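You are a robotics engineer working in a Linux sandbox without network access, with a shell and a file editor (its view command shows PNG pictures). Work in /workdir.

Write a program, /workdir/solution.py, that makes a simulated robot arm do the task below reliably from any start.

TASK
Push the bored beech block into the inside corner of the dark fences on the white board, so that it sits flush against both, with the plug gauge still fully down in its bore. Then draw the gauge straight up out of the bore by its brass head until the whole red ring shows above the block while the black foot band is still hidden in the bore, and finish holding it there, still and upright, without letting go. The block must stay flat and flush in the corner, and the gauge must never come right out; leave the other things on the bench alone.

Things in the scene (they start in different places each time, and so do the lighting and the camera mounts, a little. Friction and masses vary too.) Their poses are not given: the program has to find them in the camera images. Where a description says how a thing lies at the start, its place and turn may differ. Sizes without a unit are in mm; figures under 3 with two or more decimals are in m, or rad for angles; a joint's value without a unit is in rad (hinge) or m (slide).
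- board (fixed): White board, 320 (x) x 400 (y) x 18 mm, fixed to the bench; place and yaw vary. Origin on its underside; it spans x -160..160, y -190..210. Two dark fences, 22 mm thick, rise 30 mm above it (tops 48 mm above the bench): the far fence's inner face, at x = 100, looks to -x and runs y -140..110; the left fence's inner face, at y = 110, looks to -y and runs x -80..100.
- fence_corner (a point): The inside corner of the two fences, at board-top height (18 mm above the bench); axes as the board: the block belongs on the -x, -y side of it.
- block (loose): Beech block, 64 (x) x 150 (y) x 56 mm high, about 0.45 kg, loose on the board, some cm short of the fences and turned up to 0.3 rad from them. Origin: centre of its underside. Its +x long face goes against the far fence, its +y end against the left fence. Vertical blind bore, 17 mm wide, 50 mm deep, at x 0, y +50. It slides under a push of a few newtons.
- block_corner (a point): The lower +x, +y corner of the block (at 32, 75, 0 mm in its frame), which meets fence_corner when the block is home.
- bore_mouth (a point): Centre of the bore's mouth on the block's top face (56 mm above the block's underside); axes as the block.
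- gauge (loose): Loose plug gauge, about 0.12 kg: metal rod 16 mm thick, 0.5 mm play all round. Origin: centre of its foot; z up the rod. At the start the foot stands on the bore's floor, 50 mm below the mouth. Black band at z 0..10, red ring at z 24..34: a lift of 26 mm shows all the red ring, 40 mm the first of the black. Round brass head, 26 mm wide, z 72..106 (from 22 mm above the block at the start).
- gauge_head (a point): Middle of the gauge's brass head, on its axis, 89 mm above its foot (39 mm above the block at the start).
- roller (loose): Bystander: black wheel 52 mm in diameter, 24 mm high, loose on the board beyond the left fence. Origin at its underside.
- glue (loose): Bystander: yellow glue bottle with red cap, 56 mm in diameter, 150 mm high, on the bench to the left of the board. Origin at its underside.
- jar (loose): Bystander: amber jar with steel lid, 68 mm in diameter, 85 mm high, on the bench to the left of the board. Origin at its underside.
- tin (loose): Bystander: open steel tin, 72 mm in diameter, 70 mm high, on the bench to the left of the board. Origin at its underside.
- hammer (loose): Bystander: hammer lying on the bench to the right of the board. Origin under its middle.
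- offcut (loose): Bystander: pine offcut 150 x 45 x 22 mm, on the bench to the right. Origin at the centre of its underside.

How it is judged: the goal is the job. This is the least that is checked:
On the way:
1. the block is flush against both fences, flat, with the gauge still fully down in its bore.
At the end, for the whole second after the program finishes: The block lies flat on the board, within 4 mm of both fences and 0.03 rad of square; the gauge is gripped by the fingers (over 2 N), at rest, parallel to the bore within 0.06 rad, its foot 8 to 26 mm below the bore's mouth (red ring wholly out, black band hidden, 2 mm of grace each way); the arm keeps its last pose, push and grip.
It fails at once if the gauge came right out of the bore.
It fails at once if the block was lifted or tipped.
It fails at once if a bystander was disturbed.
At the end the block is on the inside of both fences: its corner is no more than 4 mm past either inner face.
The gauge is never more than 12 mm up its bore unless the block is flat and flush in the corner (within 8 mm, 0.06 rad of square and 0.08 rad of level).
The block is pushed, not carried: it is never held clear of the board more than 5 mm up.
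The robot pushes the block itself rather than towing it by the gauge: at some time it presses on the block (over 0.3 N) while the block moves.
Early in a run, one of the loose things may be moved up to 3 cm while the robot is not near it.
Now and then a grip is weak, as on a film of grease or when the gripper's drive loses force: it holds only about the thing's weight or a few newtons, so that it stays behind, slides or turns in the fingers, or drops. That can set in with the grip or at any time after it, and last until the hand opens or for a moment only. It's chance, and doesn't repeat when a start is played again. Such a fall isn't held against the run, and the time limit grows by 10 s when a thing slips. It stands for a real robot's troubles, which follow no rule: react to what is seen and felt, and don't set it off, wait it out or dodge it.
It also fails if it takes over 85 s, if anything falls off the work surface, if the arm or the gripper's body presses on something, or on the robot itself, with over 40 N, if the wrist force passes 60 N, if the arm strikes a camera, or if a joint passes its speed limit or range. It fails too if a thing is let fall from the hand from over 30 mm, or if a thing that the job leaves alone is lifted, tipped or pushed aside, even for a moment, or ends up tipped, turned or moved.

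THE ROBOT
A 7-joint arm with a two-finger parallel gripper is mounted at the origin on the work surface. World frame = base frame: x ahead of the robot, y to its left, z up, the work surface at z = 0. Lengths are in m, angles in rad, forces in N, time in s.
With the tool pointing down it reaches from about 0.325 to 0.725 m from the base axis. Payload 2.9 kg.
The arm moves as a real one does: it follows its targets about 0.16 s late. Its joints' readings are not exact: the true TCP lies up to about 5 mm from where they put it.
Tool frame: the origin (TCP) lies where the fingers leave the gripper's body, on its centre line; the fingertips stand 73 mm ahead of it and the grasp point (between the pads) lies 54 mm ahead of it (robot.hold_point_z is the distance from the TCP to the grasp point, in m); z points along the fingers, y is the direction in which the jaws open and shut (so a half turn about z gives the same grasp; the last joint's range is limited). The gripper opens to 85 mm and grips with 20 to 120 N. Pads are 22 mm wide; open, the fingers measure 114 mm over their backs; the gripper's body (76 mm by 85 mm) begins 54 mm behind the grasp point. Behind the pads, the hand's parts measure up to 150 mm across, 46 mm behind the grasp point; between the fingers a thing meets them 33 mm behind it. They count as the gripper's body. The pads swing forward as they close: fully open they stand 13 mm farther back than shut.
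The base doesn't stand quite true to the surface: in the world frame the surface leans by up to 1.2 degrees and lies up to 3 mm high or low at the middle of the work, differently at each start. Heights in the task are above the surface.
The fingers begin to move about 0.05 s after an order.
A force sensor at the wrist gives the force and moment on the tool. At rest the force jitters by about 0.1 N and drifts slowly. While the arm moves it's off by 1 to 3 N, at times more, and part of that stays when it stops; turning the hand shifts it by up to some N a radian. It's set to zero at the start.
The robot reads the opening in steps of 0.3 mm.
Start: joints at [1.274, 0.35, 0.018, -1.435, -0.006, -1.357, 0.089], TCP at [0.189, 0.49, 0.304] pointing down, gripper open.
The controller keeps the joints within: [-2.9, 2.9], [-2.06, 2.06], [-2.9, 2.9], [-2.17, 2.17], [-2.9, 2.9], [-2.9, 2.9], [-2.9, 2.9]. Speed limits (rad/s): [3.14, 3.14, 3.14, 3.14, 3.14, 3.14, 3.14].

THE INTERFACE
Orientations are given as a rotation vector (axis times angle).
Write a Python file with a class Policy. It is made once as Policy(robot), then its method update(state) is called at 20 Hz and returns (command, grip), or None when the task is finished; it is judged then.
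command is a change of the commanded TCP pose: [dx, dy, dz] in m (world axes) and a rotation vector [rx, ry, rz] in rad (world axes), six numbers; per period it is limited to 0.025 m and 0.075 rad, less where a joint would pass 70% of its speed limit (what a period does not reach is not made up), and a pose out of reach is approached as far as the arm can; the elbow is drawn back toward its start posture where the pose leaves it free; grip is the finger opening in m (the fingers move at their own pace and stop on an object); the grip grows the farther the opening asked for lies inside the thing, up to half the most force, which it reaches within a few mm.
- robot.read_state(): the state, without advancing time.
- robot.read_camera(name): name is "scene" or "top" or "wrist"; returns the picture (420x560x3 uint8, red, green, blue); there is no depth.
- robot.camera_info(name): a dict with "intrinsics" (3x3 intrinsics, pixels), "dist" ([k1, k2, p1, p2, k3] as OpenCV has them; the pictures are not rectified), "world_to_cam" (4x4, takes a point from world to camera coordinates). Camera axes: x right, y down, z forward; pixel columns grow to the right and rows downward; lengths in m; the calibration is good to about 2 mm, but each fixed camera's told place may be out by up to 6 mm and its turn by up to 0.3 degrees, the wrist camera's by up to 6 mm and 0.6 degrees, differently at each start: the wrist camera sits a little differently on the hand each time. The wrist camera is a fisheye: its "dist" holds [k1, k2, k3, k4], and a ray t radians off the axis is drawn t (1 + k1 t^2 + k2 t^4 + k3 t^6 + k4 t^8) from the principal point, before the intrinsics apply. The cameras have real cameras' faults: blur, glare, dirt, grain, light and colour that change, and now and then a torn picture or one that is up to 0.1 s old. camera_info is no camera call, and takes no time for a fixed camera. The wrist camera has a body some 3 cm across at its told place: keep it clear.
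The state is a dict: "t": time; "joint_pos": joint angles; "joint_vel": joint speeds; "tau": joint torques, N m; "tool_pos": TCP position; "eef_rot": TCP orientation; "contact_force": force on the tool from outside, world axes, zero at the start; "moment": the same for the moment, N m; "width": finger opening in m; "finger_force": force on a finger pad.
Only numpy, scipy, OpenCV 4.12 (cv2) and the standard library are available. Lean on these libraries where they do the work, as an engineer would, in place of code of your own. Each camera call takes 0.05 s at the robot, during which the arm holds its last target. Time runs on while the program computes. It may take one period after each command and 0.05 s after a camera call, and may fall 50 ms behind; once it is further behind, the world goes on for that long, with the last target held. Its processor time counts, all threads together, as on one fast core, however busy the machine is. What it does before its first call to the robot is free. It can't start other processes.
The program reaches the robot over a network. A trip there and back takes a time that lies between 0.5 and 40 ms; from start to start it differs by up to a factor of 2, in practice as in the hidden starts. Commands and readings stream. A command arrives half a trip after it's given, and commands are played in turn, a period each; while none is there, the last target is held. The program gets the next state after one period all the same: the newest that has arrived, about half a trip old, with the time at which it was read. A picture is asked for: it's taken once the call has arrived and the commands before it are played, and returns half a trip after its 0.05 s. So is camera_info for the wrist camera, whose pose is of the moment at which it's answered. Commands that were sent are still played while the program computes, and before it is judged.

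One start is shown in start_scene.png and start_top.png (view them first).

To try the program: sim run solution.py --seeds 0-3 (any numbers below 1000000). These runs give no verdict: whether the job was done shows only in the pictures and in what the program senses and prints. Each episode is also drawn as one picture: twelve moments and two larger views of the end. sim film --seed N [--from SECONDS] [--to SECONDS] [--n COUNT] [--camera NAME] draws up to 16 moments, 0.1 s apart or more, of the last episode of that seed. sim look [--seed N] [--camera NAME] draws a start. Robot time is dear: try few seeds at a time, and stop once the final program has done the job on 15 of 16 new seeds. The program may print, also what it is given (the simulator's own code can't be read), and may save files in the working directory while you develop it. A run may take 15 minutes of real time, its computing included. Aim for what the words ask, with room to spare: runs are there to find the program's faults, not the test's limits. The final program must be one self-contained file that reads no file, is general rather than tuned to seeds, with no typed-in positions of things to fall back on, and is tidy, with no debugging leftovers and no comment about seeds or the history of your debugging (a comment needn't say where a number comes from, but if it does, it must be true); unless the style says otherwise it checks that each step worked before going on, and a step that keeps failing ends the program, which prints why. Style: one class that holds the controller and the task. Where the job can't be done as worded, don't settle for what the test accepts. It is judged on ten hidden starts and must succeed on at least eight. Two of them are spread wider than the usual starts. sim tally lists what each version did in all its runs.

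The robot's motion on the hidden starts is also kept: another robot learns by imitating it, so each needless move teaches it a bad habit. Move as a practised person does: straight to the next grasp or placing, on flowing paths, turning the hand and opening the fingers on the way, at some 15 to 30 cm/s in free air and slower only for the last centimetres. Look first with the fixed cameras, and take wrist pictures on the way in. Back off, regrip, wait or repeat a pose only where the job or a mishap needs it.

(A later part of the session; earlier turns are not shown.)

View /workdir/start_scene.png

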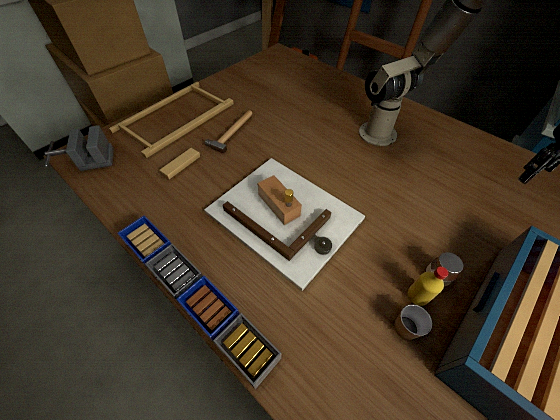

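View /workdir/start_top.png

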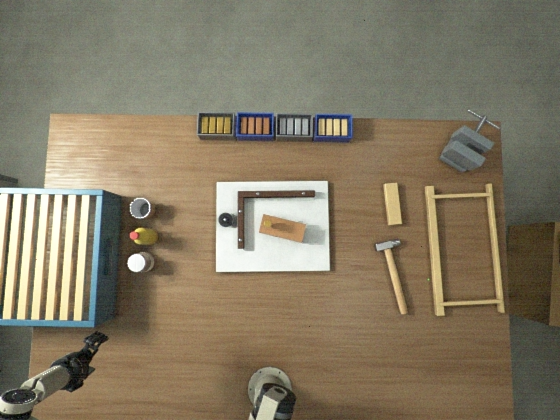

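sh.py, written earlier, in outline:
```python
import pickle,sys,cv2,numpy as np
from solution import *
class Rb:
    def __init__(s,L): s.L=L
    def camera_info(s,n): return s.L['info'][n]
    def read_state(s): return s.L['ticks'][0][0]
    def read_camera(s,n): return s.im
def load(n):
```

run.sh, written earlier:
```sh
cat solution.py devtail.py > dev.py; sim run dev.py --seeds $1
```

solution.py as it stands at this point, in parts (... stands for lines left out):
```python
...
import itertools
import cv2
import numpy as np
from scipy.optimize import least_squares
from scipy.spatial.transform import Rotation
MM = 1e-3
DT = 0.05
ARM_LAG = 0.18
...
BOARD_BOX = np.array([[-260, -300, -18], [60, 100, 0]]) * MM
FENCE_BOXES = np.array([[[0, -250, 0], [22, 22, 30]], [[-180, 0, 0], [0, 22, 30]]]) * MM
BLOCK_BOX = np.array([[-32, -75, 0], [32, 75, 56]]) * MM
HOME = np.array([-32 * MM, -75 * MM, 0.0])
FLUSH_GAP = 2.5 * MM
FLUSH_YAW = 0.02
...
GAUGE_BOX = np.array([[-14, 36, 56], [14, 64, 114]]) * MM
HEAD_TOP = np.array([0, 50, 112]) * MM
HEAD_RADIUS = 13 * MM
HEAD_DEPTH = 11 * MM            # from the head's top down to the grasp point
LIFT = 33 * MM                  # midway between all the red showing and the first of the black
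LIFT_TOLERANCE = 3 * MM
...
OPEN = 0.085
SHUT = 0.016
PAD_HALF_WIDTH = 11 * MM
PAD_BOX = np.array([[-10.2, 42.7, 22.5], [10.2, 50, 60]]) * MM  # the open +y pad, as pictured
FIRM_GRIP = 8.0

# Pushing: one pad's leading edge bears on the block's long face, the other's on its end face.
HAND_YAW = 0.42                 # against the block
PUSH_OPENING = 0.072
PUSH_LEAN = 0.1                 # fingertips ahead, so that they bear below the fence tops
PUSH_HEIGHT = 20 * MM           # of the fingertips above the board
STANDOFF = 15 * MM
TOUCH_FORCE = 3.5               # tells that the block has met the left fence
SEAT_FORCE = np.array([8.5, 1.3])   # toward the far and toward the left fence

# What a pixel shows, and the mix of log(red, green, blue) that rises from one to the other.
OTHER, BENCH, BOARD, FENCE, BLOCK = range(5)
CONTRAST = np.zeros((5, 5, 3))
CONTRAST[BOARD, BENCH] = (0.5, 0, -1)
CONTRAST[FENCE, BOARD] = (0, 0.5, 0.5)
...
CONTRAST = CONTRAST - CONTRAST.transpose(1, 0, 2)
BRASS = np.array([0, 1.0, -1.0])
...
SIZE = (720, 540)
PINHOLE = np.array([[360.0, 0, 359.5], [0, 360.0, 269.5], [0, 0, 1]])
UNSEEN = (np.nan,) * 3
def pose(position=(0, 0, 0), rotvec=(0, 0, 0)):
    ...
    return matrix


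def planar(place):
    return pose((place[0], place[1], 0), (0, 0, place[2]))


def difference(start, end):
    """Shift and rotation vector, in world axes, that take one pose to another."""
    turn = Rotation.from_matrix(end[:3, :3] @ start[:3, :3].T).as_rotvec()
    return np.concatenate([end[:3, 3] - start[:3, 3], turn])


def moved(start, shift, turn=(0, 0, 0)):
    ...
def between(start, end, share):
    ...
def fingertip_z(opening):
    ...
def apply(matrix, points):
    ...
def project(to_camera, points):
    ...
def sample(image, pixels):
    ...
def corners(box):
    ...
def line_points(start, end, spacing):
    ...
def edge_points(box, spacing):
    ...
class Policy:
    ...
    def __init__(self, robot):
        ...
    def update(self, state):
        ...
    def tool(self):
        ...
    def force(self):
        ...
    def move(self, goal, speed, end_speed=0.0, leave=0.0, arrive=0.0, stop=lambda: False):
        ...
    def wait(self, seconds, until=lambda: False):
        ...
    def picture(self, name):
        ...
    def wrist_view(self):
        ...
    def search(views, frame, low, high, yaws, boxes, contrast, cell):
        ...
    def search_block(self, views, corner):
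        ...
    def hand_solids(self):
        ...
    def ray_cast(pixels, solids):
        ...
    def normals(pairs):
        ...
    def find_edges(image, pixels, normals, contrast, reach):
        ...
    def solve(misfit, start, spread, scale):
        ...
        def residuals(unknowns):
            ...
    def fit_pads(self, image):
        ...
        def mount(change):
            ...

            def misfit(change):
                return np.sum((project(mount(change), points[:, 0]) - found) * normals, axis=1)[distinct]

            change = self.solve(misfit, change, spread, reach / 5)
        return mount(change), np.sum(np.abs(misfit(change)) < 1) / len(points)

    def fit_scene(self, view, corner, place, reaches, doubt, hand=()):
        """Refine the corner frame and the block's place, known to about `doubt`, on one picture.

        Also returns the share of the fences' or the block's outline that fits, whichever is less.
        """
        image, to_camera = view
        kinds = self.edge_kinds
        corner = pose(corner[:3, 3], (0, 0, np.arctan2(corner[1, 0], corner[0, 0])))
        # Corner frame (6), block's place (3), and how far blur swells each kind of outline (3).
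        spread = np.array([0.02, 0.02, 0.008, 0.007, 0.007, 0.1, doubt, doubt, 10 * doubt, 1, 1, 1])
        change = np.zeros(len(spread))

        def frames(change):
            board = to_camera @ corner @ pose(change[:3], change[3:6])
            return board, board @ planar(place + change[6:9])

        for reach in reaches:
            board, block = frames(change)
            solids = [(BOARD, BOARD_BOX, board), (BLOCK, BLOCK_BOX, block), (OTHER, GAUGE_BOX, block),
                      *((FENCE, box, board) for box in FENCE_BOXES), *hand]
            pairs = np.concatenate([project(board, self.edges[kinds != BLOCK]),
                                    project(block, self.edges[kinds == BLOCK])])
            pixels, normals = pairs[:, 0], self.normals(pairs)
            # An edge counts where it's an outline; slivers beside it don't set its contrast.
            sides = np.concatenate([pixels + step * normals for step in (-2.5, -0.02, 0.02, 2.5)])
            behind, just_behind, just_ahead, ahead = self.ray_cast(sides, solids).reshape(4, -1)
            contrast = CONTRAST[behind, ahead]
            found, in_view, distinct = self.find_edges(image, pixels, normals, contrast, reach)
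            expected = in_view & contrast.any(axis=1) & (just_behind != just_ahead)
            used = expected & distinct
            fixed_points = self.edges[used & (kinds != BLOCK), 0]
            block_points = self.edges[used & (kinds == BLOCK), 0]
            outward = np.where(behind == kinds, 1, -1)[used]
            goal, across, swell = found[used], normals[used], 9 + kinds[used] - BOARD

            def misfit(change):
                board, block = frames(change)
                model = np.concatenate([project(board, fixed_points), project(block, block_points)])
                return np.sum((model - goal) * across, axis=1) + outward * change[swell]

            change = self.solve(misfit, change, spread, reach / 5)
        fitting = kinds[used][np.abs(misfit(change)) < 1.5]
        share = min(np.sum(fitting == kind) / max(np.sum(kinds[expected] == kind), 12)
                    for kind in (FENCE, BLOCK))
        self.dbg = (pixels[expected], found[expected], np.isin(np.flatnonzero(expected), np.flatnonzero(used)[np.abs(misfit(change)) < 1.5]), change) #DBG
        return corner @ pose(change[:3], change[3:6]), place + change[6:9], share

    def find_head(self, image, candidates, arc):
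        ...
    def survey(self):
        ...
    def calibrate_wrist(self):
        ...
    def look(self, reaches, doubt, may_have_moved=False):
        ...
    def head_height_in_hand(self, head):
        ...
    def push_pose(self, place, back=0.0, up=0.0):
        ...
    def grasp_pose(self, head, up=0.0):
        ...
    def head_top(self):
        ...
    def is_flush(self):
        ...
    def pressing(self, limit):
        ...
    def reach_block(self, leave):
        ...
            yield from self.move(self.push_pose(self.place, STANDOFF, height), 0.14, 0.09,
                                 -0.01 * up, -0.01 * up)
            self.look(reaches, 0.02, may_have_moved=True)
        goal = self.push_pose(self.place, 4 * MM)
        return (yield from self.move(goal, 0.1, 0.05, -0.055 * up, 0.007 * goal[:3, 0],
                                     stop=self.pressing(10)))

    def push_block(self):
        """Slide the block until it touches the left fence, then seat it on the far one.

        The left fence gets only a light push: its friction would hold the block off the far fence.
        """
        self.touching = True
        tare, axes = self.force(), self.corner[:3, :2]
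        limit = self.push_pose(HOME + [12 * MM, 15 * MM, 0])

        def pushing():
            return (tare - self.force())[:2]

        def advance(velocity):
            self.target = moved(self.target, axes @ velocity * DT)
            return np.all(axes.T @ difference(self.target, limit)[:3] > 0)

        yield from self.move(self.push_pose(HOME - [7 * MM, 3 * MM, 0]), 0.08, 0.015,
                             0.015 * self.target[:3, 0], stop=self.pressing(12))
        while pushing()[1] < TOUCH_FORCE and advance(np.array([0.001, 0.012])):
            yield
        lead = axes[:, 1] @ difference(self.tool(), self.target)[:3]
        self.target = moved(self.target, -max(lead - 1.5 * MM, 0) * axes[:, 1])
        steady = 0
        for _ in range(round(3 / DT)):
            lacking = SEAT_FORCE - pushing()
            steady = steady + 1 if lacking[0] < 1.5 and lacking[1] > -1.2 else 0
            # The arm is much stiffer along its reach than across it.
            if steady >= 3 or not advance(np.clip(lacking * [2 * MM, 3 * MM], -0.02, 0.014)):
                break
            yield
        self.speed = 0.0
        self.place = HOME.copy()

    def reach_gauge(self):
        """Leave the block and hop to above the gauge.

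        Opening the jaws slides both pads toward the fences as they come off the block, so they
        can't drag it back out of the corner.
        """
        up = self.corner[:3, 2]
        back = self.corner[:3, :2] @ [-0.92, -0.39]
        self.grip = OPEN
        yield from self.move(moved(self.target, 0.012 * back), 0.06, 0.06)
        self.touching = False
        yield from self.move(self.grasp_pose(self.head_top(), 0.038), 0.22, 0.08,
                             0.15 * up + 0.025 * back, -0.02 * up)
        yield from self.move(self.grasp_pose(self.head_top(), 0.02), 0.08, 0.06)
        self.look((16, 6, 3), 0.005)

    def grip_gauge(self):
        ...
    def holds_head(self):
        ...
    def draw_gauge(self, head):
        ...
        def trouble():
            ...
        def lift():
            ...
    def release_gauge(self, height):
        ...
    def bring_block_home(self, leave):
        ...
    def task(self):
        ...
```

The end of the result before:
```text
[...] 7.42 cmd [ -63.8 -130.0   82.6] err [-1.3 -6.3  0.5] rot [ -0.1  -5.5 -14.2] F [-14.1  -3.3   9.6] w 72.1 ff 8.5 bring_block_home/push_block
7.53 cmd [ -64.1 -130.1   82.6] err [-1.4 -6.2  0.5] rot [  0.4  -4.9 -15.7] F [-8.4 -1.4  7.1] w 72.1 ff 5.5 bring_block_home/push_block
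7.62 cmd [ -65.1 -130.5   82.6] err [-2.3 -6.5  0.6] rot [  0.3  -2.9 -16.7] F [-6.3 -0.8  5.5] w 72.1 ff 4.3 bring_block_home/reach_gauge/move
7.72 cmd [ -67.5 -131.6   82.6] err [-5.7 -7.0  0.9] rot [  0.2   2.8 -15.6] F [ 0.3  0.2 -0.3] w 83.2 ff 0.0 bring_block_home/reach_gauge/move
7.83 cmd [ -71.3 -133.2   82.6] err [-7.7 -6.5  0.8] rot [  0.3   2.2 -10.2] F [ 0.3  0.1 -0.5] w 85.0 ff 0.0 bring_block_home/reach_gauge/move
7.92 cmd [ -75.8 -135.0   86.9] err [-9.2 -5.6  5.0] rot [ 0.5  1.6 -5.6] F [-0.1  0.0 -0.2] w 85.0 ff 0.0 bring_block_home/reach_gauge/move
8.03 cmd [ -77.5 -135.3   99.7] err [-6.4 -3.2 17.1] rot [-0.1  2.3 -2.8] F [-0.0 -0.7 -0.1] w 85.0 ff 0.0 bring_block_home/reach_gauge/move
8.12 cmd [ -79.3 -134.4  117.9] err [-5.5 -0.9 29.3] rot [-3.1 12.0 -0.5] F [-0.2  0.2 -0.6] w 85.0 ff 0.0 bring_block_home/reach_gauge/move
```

```bash
cd /workdir; python3 - <<'E'
s=open('solution.py').read()
def rep(a,b):
    global s
    assert a in s,a
    s=s.replace(a,b)
rep("""TOUCH_FORCE = 3.5               # tells that the block has met the left fence
SEAT_FORCE = np.array([8.5, 1.3])   # toward the far and toward the left fence""","SEAT_FORCE = np.array([7.5, 4.0])   # toward the far and toward the left fence")
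a=s.index("    def push_block(");b=s.index("    def reach_gauge")
s=s[:a]+'''    def block_twist(self):
        """How far the block has turned between the pushing pads; zero if that can't be seen."""
        view = self.wrist_view()
        hand = np.linalg.inv(view[1]) @ self.mount
        block = np.linalg.inv(self.corner) @ hand @ np.linalg.inv(self.push_pose((0, 0, 0))) @ self.corner
        expected = np.array([block[0, 3], block[1, 3], np.arctan2(block[1, 0], block[0, 0])])
        _, place, share = self.fit_scene(view, self.corner, expected, (28, 10, 3), 0.01, self.hand_solids())
        print('twist', (place - expected) * 1e3) #DBG
        return np.clip(place[2] - expected[2], -0.15, 0.15) if share > 0.4 else 0.0

    def push_block(self):
        """Slide the block into the corner and seat it there by feel.

        The pads grip too well for the fences to square the block, so it's steered in square.
        """
        self.touching = True
        tare, jammed, axes = self.force(), self.pressing(12), self.corner[:3, :2]

        def short_of_home(gaps, yaw):
            return self.push_pose([*np.maximum(HOME[:2] - gaps, self.place[:2]), yaw])

        yield from self.move(short_of_home([16 * MM, 13 * MM], 0.0), 0.09, 0.05,
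                             0.015 * self.target[:3, 0], stop=jammed)
        yaw = -self.block_twist()
        yield from self.move(short_of_home([5 * MM, 1 * MM], yaw), 0.05, 0.015, stop=jammed)
        limit = self.push_pose(HOME + [12 * MM, 18 * MM, 0])
        steady = 0
        for _ in range(round(3 / DT)):
            lacking = SEAT_FORCE - (tare - self.force())[:2]
            steady = steady + 1 if lacking.max() < 1 else 0
            if steady >= 3 or np.min(axes.T @ difference(self.target, limit)[:3]) < 0:
                break
            # The arm is much stiffer along its reach than across it.
            velocity = np.clip(lacking * [2 * MM, 5 * MM], -0.01, [0.01, 0.015])
            self.target = moved(self.target, axes @ velocity * DT)
            yield
        self.block_twist() #DBG
        self.speed = 0.0
        self.place = HOME.copy()

'''+s[b:]
rep("[-0.92, -0.39]","[-0.7, -0.7]")
open('solution.py','w').write(s)
E
sh run.sh 6,7,10,11 | grep -v "t=0.0"
```

```text
seed 6: ran (17.25 s, 0.41 s of it while the program computed)
  peaks (forces smoothed over 0.04 s; joint_speed as a share of its limit): {'wrist_N': 11.71, 'joint_speed': 0.36}
  printed:
    fit t=2.94 [630.29 129.91  22.88] [  6.14   8.76 -65.46] blk [-48.62 -65.59 -95.23] share 0.71 cpu 20
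    fit t=3.41 [631.77 131.37  19.15] [  4.09   3.53 -68.05] blk [-48.97 -65.85 -90.9 ] share 0.74 cpu 22
    fit t=4.97 [635.09 126.96  22.73] [  7.76   3.35 -93.77] blk [-22.3  -20.12  99.68] share 0.10 cpu 34
    twist [ -1.54   3.04 107.59]
    fit t=5.83 [629.88 131.56  22.39] [  9.89   5.93 -65.09] blk [-3.94 -3.6  61.02] share 0.55 cpu 27
    twist [ 0.86 -0.01 68.86]
    fit t=7.64 [628.25 130.2   21.29] [  8.12   4.3  -65.36] blk [-3.33 -1.63 49.17] share 0.83 cpu 24
    The block isn't home yet; pushing again.
    fit t=8.70 [630.02 129.09  23.8 ] [  7.45  11.27 -65.6 ] blk [-3.96 -1.15 52.82] share 0.70 cpu 23
    fit t=8.70 [629.99 129.09  23.77] [  7.5   11.14 -65.49] blk [-3.93 -1.14 52.68] share 0.70 cpu 24
    fit t=9.22 [629.48 129.23  23.  ] [  5.58   4.29 -64.25] blk [-3.2  -0.91 52.67] share 0.60 cpu 25
    fit t=9.22 [629.48 129.2   23.04] [  5.71   4.1  -64.35] blk [-3.19 -0.85 52.79] share 0.60 cpu 38
    fit t=10.22 [630.4  126.03  22.42] [  8.18   6.35 -69.95] blk [-4.    1.93 57.49] share 0.54 cpu 21
    twist [ 1.96  4.96 33.11]
    fit t=11.13 [629.75 129.07  21.72] [  7.44   5.94 -65.56] blk [0.26 0.37 2.02] share 0.71 cpu 22
    twist [-1.08 -0.23 54.39]
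    fit t=12.90 [628.89 130.55  21.31] [  5.33   5.06 -66.16] blk [ 0.02 -0.41 -0.47] share 0.90 cpu 21
    fit t=13.56 [628.86 130.2   21.95] [  4.79   5.73 -65.2 ] blk [0.4  0.26 2.99] share 0.91 cpu 14
    head [ 3.09 -0.46 42.41] [ 1.59 -1.21 42.41] 0.19012285414196195
    slip 0.20083682008367743 33.4950419927192 0.17698399225870767
    slip 0.20083682008367743 33.638963176417406 0.18171453475952148
    fit t=15.90 [629.03 130.64  21.24] [  5.38   6.52 -65.31] blk [ 0.05 -0.52 -2.35] share 0.76 cpu 16
    Done: the block is home and the gauge is held 33 mm up.
    log 483833
seed 7: ran (12.31 s, 0.26 s of it while the program computed)
  peaks (forces smoothed over 0.04 s; joint_speed as a share of its limit): {'wrist_N': 14.18, 'joint_speed': 0.34}
  printed:
    fit t=2.70 [664.02 203.11  24.  ] [   9.75   -4.44 -135.76] blk [-77.6  -52.68 179.34] share 0.88 cpu 22
    fit t=3.21 [663.81 203.09  23.49] [   8.68   -4.06 -134.5 ] blk [-77.48 -52.4  178.26] share 0.90 cpu 20
    fit t=4.82 [664.79 204.83  23.74] [  10.18   -4.72 -140.4 ] blk [-27.24 -23.98 115.58] share 0.83 cpu 24
    twist [ -1.37  -0.31 111.71]
    fit t=6.28 [664.22 204.11  24.12] [  15.13   -2.44 -135.81] blk [-0.13 -1.44  1.7 ] share 0.80 cpu 28
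    twist [ -1.81  -0.57 110.32]
    fit t=8.04 [662.97 202.76  23.85] [  12.05   -1.17 -134.45] blk [ 0.23 -0.26 -0.19] share 0.88 cpu 17
    fit t=8.66 [663.4  203.05  24.72] [   5.73   -1.69 -135.71] blk [ 0.51  0.17 11.38] share 0.84 cpu 19
    head [ 2.76 -0.32 41.75] [ 1.76 -1.32 41.75] 0.181882449558803
    slip 0.0 33.4693282420173 0.17323988959902809
    slip 0.0 33.78680231404944 0.174982297988165
    fit t=11.01 [663.19 203.    23.39] [  12.69   -3.25 -135.06] blk [ 1.56 -0.71  2.55] share 0.96 cpu 13
    Done: the block is home and the gauge is held 34 mm up.
    log 483188
seed 10: ran (13.42 s, 0.28 s of it while the program computed)
  peaks (forces smoothed over 0.04 s; joint_speed as a share of its limit): {'wrist_N': 11.22, 'joint_speed': 0.52}
  printed:
    fit t=3.48 [726.86  13.63  20.75] [   3.47   10.64 -177.97] blk [-68.15 -93.7  190.98] share 0.77 cpu 25
    fit t=3.98 [727.59  13.67  20.92] [   5.85    9.08 -179.64] blk [-68.05 -93.84 194.87] share 0.95 cpu 16
    fit t=5.89 [728.21  12.68  21.62] [   9.64    2.37 -179.17] blk [-19.07 -24.73  19.56] share 0.46 cpu 38
    twist [-0.32  1.11 32.95]
    fit t=7.35 [727.16  13.98  20.6 ] [  11.72    4.67 -178.37] blk [ 0.22 -1.36  2.6 ] share 0.74 cpu 20
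    twist [-0.17 -0.2  39.08]
    fit t=9.11 [725.49  13.01  19.88] [  11.28    3.86 -178.38] blk [0.86 0.38 8.94] share 0.89 cpu 20
    fit t=9.77 [726.25  13.62  19.47] [   3.6     4.16 -178.37] blk [ 0.54 -0.27  5.69] share 0.83 cpu 19
    head [ 2.82 -0.33 43.04] [ 1.82 -1.33 43.04] 0.21752713975452243
    slip 0.0 33.36362469256642 0.2165477162315732
    slip 0.0 33.64582930453215 0.2173270270937965
    fit t=12.12 [726.18  14.    18.16] [   7.1     1.78 -178.11] blk [ 0.63 -1.06 -3.89] share 0.85 cpu 16
    Done: the block is home and the gauge is held 34 mm up.
    log 483524
seed 11: ran (12.87 s, 0.33 s of it while the program computed)
  peaks (forces smoothed over 0.04 s; joint_speed as a share of its limit): {'wrist_N': 14.75, 'joint_speed': 0.5}
  printed:
    fit t=3.08 [560.7  -13.53  14.7 ] [  -4.08   -5.63 -238.3 ] blk [ -84.56  -48.24 -207.65] share 0.89 cpu 21
    fit t=3.58 [560.88 -13.81  15.18] [  -5.28   -3.65 -238.8 ] blk [ -85.06  -48.38 -205.73] share 0.84 cpu 25
    fit t=3.58 [560.87 -13.82  15.2 ] [  -5.39   -3.81 -238.9 ] blk [ -85.03  -48.37 -205.58] share 0.87 cpu 30
    fit t=5.43 [565.72 -19.46  17.13] [   3.05   -8.49 -276.19] blk [-27.58 -14.45  17.13] share 0.35 cpu 34
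    twist [-2.71  2.22 19.09]
    fit t=6.85 [559.97 -11.67  16.27] [  -2.18   -6.33 -236.1 ] blk [-0.3  -0.25 -1.45] share 0.96 cpu 20
    twist [ 0.54 -2.03 -6.22]
    fit t=8.61 [558.92 -12.53  16.42] [  -5.31   -5.64 -239.01] blk [ 0.16  0.61 -7.99] share 0.83 cpu 23
    fit t=9.22 [559.2  -12.49  16.34] [  -7.65   -5.62 -238.51] blk [ 0.48  1.06 -6.46] share 0.86 cpu 14
    head [ 2.3  -0.67 43.11] [ 1.8  -0.42 43.11] 0.21035124006725492
    slip 0.20083682008368436 34.08033899144683 0.20750938143048966
    slip 0.20083682008368436 34.47119592649143 0.20421368735177176
    fit t=11.57 [559.33 -12.19  15.3 ] [  -7.14   -7.19 -237.55] blk [  0.42   0.02 -12.94] share 0.80 cpu 10
    Done: the block is home and the gauge is held 34 mm up.
    log 483321
seed 6 drawn, picture: /workdir/pics/film_32_6.png
seed 7 drawn, picture: /workdir/pics/film_32_7.png
seed 10 drawn, picture: /workdir/pics/film_32_10.png
seed 11 drawn, picture: /workdir/pics/film_32_11.png
4 run
```

```bash
cd /workdir; cat > tw.py <<'E'
from sh import *
out=[]
for n in sys.argv[1:]:
    L,r,p=load(n)
    for f in L['fits']:
        if f['args'][0][0]!=28: continue
        nm,im,st=L['pics'][f['pic']];r.im=im;p.state=st;I=p.picture(nm);v=vis(I)
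        c,pl,sh=p.fit_scene((I,f['cam']),f['corner'],f['place'],*f['args'],p.hand_solids())
        print(n,st['t'],(c[:3,3]-f['corner'][:3,3])*1e3,(pl-f['place'])*1e3,sh)
        for a,b,g in zip(*p.dbg[:3]): cv2.circle(v,tuple(np.round(a).astype(int)),1,(0,255,0) if g else (255,0,0),-1)
        out.append(v[20:-20,20:-20])
while len(out)%3: out.append(out[0]*0)
cv2.imwrite('d/a.png',np.vstack([np.hstack(out[i:i+3]) for i in range(0,len(out),3)])[...,::-1])
E
python3 tw.py 483833 483188 483524 483321
```

View /workdir/d/a.png

```text
483833 4.9667 [ 3.3 -4.4  3.6] [ -1.5   3.0 107.6] 0.09803921568627451
483833 5.825 [-1.9  0.2  3.2] [ 0.9 -0.0 68.9] 0.5476190476190477
483833 10.225 [ 0.9 -3.2 -0.6] [ 2.0  5.0 33.1] 0.5384615384615384
483833 11.1333 [ 0.3 -0.2 -1.3] [-1.1 -0.2 54.4] 0.7105263157894737
483188 4.8167 [1.0 1.7 0.3] [ -1.4  -0.3 111.7] 0.8333333333333334
483188 6.275 [0.4 1.0 0.6] [ -1.8  -0.6 110.3] 0.8048780487804879
483524 5.8917 [ 0.6 -1.0  0.7] [-0.3  1.1 33.0] 0.45901639344262296
483524 7.35 [-0.4  0.3 -0.3] [-0.2 -0.2 39.1] 0.7446808510638298
483321 5.4333 [ 4.9 -5.6  1.9] [-2.7  2.2 19.1] 0.3508771929824561
483321 6.85 [-0.9  2.2  1.1] [ 0.5 -2.0 -6.2] 0.9577464788732394
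```

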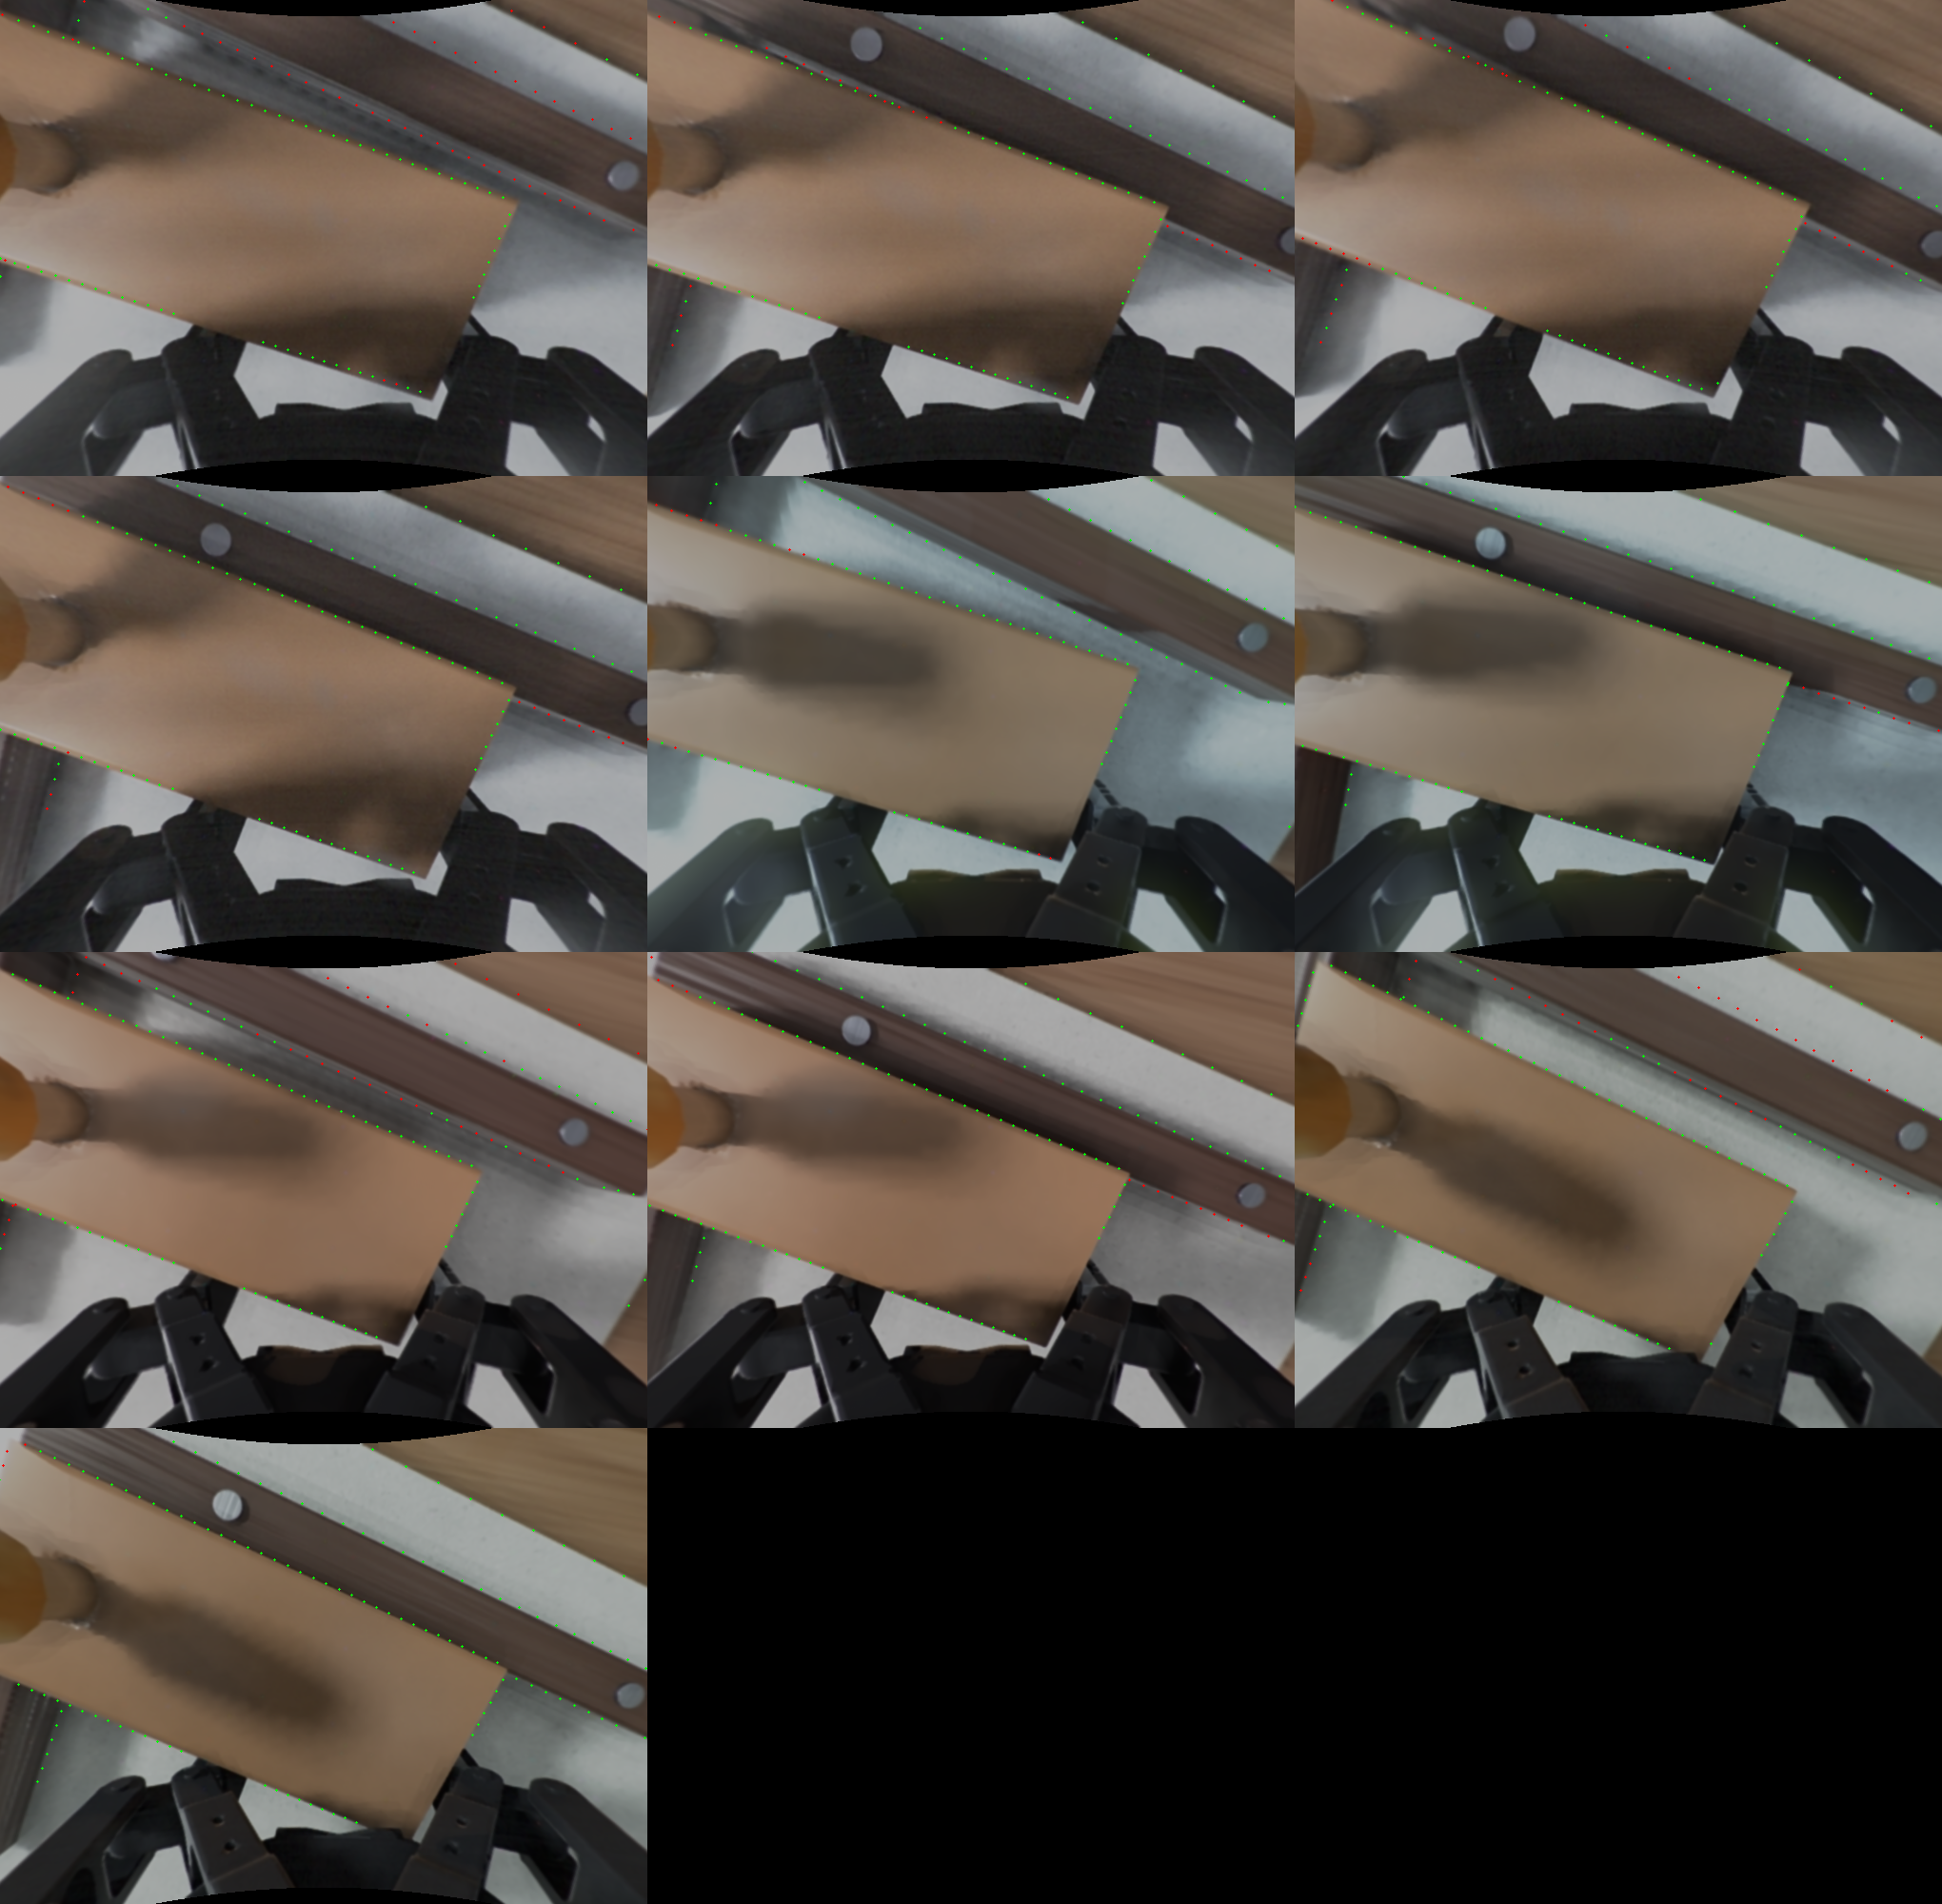

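```bash
cd /workdir; python3 - <<'E'
s=open('solution.py').read()
def rep(a,b):
    global s
    assert a in s,a
    s=s.replace(a,b)
rep("def difference(",'''def place_of(matrix):
    return np.array([matrix[0, 3], matrix[1, 3], np.arctan2(matrix[1, 0], matrix[0, 0])])


def difference(''')
rep("(0, 0, np.arctan2(corner[1, 0], corner[0, 0]))","(0, 0, place_of(corner)[2])")
rep("reaches, doubt, hand=()):","reaches, doubt, hand=(), judged=(FENCE, BLOCK)):")
rep("for kind in (FENCE, BLOCK))","for kind in judged)")
rep("Also returns the share of the fences' or the block's outline that fits, whichever is less.","Also returns the share of outline that fits, for the worst of the `judged` kinds.")
a=s.index("        block = np.linalg.inv(self.corner) @ hand");b=s.index("    def push_block")
s=s[:a]+'''        to_corner = np.linalg.inv(self.corner)
        expected = place_of(to_corner @ hand @ np.linalg.inv(self.push_pose((0, 0, 0))) @ self.corner)
        # The fences are blurred by the motion; only the block's pose in the picture is used.
        corner, place, share = self.fit_scene(view, self.corner, expected, (28, 12, 5, 3), 0.015,
                                              self.hand_solids(), judged=[BLOCK])
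        twist = place_of(to_corner @ corner @ planar(place))[2] - expected[2]
        print('twist', twist * 1e3, share) #DBG
        return np.clip(twist, -0.2, 0.2) if share > 0.5 else 0.0

'''+s[b:]
rep("        self.block_twist() #DBG\n","")
open('solution.py','w').write(s)
E
cat > tw2.py <<'E'
from sh import *
for n in sys.argv[1:]:
    L,r,p=load(n)
    for f in L['fits']:
        if f['args'][0][0]!=28: continue
        nm,im,st=L['pics'][f['pic']];r.im=im;p.state=st;I=p.picture(nm);o=[]
        for dy in (-.08,-.04,0,.04):
            e=f['place']+[0,0,dy]
            c,pl,sh=p.fit_scene((I,f['cam']),f['corner'],e,(28,12,5,3),.015,p.hand_solids(),judged=[BLOCK])
            o.append('%.0f (%.2f)'%((place_of(np.linalg.inv(f['corner'])@c@planar(pl))[2]-f['place'][2])*1e3,sh))
        print(n,st['t'],o)
E
python3 tw2.py 483833 483188 483524 483321; sh run.sh 6,12,13,14,15,16 | grep -v "t=0.0"
```

```text
483833 4.9667 ['82 (0.96)', '82 (0.96)', '82 (0.96)', '82 (0.97)']
483833 5.825 ['73 (0.83)', '72 (0.80)', '72 (0.89)', '72 (0.89)']
483833 10.225 ['28 (0.76)', '29 (0.78)', '28 (0.78)', '28 (0.76)']
483833 11.1333 ['53 (0.92)', '53 (0.93)', '53 (0.93)', '53 (0.92)']
483188 4.8167 ['105 (0.85)', '105 (0.88)', '105 (0.86)', '104 (0.88)']
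483188 6.275 ['108 (0.85)', '108 (0.85)', '108 (0.85)', '108 (0.85)']
483524 5.8917 ['33 (1.00)', '33 (0.99)', '33 (0.99)', '33 (0.99)']
483524 7.35 ['40 (0.97)', '40 (0.96)', '40 (0.96)', '40 (0.97)']
483321 5.4333 ['-18 (1.00)', '-18 (1.00)', '-18 (1.00)', '-18 (1.00)']
483321 6.85 ['-3 (0.96)', '-3 (0.96)', '-3 (0.96)', '-3 (0.96)']
seed 6: ran (12.22 s, 0.16 s of it while the program computed)
  peaks (forces smoothed over 0.04 s; joint_speed as a share of its limit): {'wrist_N': 11.54, 'joint_speed': 0.36}
  printed:
    fit t=2.94 [630.29 129.91  22.88] [  6.14   8.76 -65.46] blk [-48.62 -65.59 -95.23] share 0.71 cpu 19
    fit t=3.41 [631.77 131.37  19.15] [  4.09   3.53 -68.05] blk [-48.97 -65.85 -90.9 ] share 0.74 cpu 26
    fit t=4.97 [638.88 125.83  22.76] [   8.44    2.25 -109.83] blk [-24.63 -20.25 115.49] share 0.96 cpu 43
    twist 81.63150164834867 0.958904109589041
    fit t=7.97 [628.65 130.55  21.6 ] [  3.7    3.79 -65.94] blk [ 0.1  -0.59  1.27] share 0.86 cpu 24
    fit t=8.59 [629.01 130.28  21.94] [  5.55   6.27 -65.06] blk [0.22 0.23 2.27] share 0.94 cpu 13
    head [ 3.26  0.99 42.59] [ 1.76  0.49 42.59] 0.19144871121361143
    slip -0.20083682008368436 33.49070193632739 0.17659309932163783
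    slip 0.0 33.749850217905156 0.1821612857636951
    fit t=10.93 [628.96 130.66  21.15] [  5.24   6.34 -65.39] blk [ 0.18 -0.65 -1.57] share 0.79 cpu 16
    Done: the block is home and the gauge is held 34 mm up.
    log 489352
seed 12: ran (12.53 s, 0.17 s of it while the program computed)
  peaks (forces smoothed over 0.04 s; joint_speed as a share of its limit): {'wrist_N': 12.85, 'joint_speed': 0.24}
  printed:
    fit t=2.77 [612.21 263.23  19.62] [   1.64  -10.15 -166.34] blk [ -75.39  -87.56 -215.93] share 0.73 cpu 20
    fit t=3.17 [613.79 263.56  20.01] [  -0.11   -5.25 -166.63] blk [ -77.04  -88.84 -215.52] share 0.88 cpu 17
    fit t=5.08 [618.42 261.84  18.61] [   0.87    0.83 -183.36] blk [-27.32 -20.87  55.95] share 0.97 cpu 33
    twist 36.1503143811849 0.972972972972973
    fit t=8.24 [609.75 263.57  17.99] [  -1.95   -3.2  -166.12] blk [-0.1   0.06 -0.2 ] share 0.98 cpu 22
    fit t=8.90 [610.5  263.56  18.55] [  -4.6    -5.12 -166.01] blk [0.05 0.28 0.36] share 0.97 cpu 13
    head [ 2.39  0.15 42.43] [ 1.89 -0.1  42.43] 0.2090957732427688
    slip 0.20083682008367743 33.53631785040323 0.22182094483148485
    slip 0.20083682008367743 33.78801269979559 0.2198428880600702
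    fit t=11.23 [610.33 264.02  17.23] [  -0.8    -6.06 -165.78] blk [-0.14 -0.7  -3.57] share 0.99 cpu 11
    Done: the block is home and the gauge is held 34 mm up.
    log 489595
seed 13: ran (12.31 s, 0.16 s of it while the program computed)
  peaks (forces smoothed over 0.04 s; joint_speed as a share of its limit): {'wrist_N': 10.18, 'joint_speed': 0.38}
  printed:
    fit t=2.80 [635.95 168.6   21.59] [   6.46    2.65 -123.24] blk [ -87.14  -48.25 -278.97] share 0.82 cpu 18
    fit t=3.21 [635.04 169.32  20.56] [   2.41    4.22 -120.8 ] blk [ -87.    -48.47 -280.13] share 0.65 cpu 18
    fit t=5.02 [630.98 173.69  21.8 ] [   4.85   -2.27 -109.28] blk [-20.98 -18.58 -12.26] share 0.88 cpu 36
    twist 1.5577565358614347 0.8767123287671232
    fit t=7.98 [634.31 169.85  19.52] [   5.98   -1.09 -122.86] blk [-0.21 -0.22 -2.96] share 0.97 cpu 14
    fit t=8.65 [634.3  169.95  20.34] [   3.61   -0.18 -122.32] blk [-0.01  0.25  0.34] share 0.97 cpu 12
    head [ 2.49 -1.07 41.98] [ 1.49 -1.57 41.98] 0.22594165802001953
    slip 0.0 33.489007254643155 0.20721723919823057
    slip 0.0 33.70377643419527 0.2051248096284412
    fit t=11.01 [634.52 170.06  19.32] [   6.18   -0.33 -122.29] blk [-0.18 -0.5  -4.72] share 0.88 cpu 12
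    Done: the block is home and the gauge is held 34 mm up.
    log 489462
seed 14: ran (15.07 s, 0.27 s of it while the program computed)
  peaks (forces smoothed over 0.04 s; joint_speed as a share of its limit): {'wrist_N': 12.7, 'joint_speed': 0.38}
  printed:
    fit t=3.53 [624.12 -12.9   18.02] [ -4.91  -0.45 174.23] blk [-64.16 -69.39 119.58] share 0.62 cpu 18
    fit t=3.95 [624.   -13.68  18.23] [ -6.62  -4.14 174.26] blk [-63.43 -69.4  120.87] share 0.56 cpu 19
    fit t=3.95 [624.14 -13.56  18.11] [ -6.98  -3.81 174.05] blk [-63.58 -69.55 120.99] share 0.49 cpu 28
    fit t=5.62 [628.84 -15.15  20.19] [ -2.65  -1.27 177.76] blk [-30.24 -21.46  76.31] share 0.99 cpu 41
    twist 74.30494987209038 0.9863013698630136
    fit t=10.83 [622.09 -12.32  19.12] [ -4.75  -5.57 174.83] blk [ 0.1   0.22 -2.04] share 1.00 cpu 20
    fit t=11.44 [622.3  -12.56  20.02] [ -5.99  -5.46 173.63] blk [0.14 0.5  0.67] share 0.97 cpu 11
    head [ 3.52 -2.64 42.38] [ 3.02 -2.89 42.38] 0.2068516186305455
    slip 0.20083682008368436 34.15079971320094 0.20295542762393043
    slip 0.0 34.32116888060354 0.20369191396804082
    fit t=13.78 [622.12 -12.02  18.7 ] [ -3.35  -6.82 174.91] blk [ 0.07 -0.36 -6.02] share 0.87 cpu 12
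    Done: the block is home and the gauge is held 34 mm up.
    log 489849
seed 15: ran (12.93 s, 0.16 s of it while the program computed)
  peaks (forces smoothed over 0.04 s; joint_speed as a share of its limit): {'wrist_N': 10.99, 'joint_speed': 0.48}
  printed:
    fit t=3.31 [683.28  11.69  15.38] [   5.9     2.48 -230.1 ] blk [-65.63 -93.68 -90.64] share 0.85 cpu 21
    fit t=3.73 [686.48  11.25  16.04] [   6.46   -1.77 -240.17] blk [-66.09 -95.3  -81.3 ] share 0.78 cpu 20
    fit t=5.63 [684.83  12.41  16.19] [   8.61    0.69 -235.67] blk [-19.06 -21.75  53.76] share 0.91 cpu 21
    twist 60.59234937330052 0.9130434782608695
    fit t=8.69 [682.11  11.08  17.9 ] [  12.07    0.69 -231.81] blk [0.05 0.45 1.33] share 0.98 cpu 22
    fit t=9.30 [682.65  11.09  17.14] [  13.68    0.93 -230.87] blk [0.08 0.31 0.54] share 0.98 cpu 12
    head [ 2.51  0.49 43.81] [ 1.51 -0.26 43.81] 0.19454313459850492
    slip 0.20083682008368436 33.66041772315522 0.14831579299200148
    slip 0.20083682008368436 33.917155855954014 0.1492822283790225
    fit t=11.63 [682.41  11.48  16.03] [  16.17   -1.4  -231.11] blk [-0.42 -0.33 -0.55] share 1.00 cpu 13
    Done: the block is home and the gauge is held 34 mm up.
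    log 491177
seed 16: ran (14.07 s, 0.17 s of it while the program computed)
  peaks (forces smoothed over 0.04 s; joint_speed as a share of its limit): {'wrist_N': 19.7, 'joint_speed': 0.32}
  printed:
    fit t=3.39 [661.85  33.2   21.61] [ -5.99   1.07 -79.81] blk [-64.59 -99.15 194.04] share 0.87 cpu 21
    fit t=3.81 [661.71  32.76  21.95] [ -4.39  -1.67 -78.78] blk [-64.23 -98.67 195.64] share 1.00 cpu 18
    fit t=5.72 [660.95  33.95  22.35] [ -6.24  -3.58 -81.24] blk [-19.77 -26.72  62.03] share 1.00 cpu 19
    twist 67.0977540084676 1.0
    fit t=9.78 [659.73  33.76  21.74] [ -6.73  -3.11 -80.46] blk [ -0.83  -0.07 -11.66] share 0.98 cpu 16
    fit t=10.43 [660.03  33.68  21.46] [ -8.12  -3.   -79.4 ] blk [ -0.61  -0.01 -10.94] share 0.94 cpu 7
    head [ 2.66 -0.6  43.13] [ 1.66 -0.6  43.13] 0.21293192818051293
    slip 0.0 33.53343039149529 0.20736212957473027
    slip 0.0 33.76152583294349 0.21302566074189686
    fit t=12.78 [659.96  33.7   20.93] [ -7.81  -2.94 -79.41] blk [ -0.37  -0.38 -13.19] share 1.00 cpu 11
    Done: the block is home and the gauge is held 34 mm up.
    log 491403
seed 6 drawn, picture: /workdir/pics/film_38_6.png
seed 12 drawn, picture: /workdir/pics/film_38_12.png
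seed 13 drawn, picture: /workdir/pics/film_38_13.png
seed 14 drawn, picture: /workdir/pics/film_38_14.png
seed 15 drawn, picture: /workdir/pics/film_38_15.png
seed 16 drawn, picture: /workdir/pics/film_38_16.png
6 run
```

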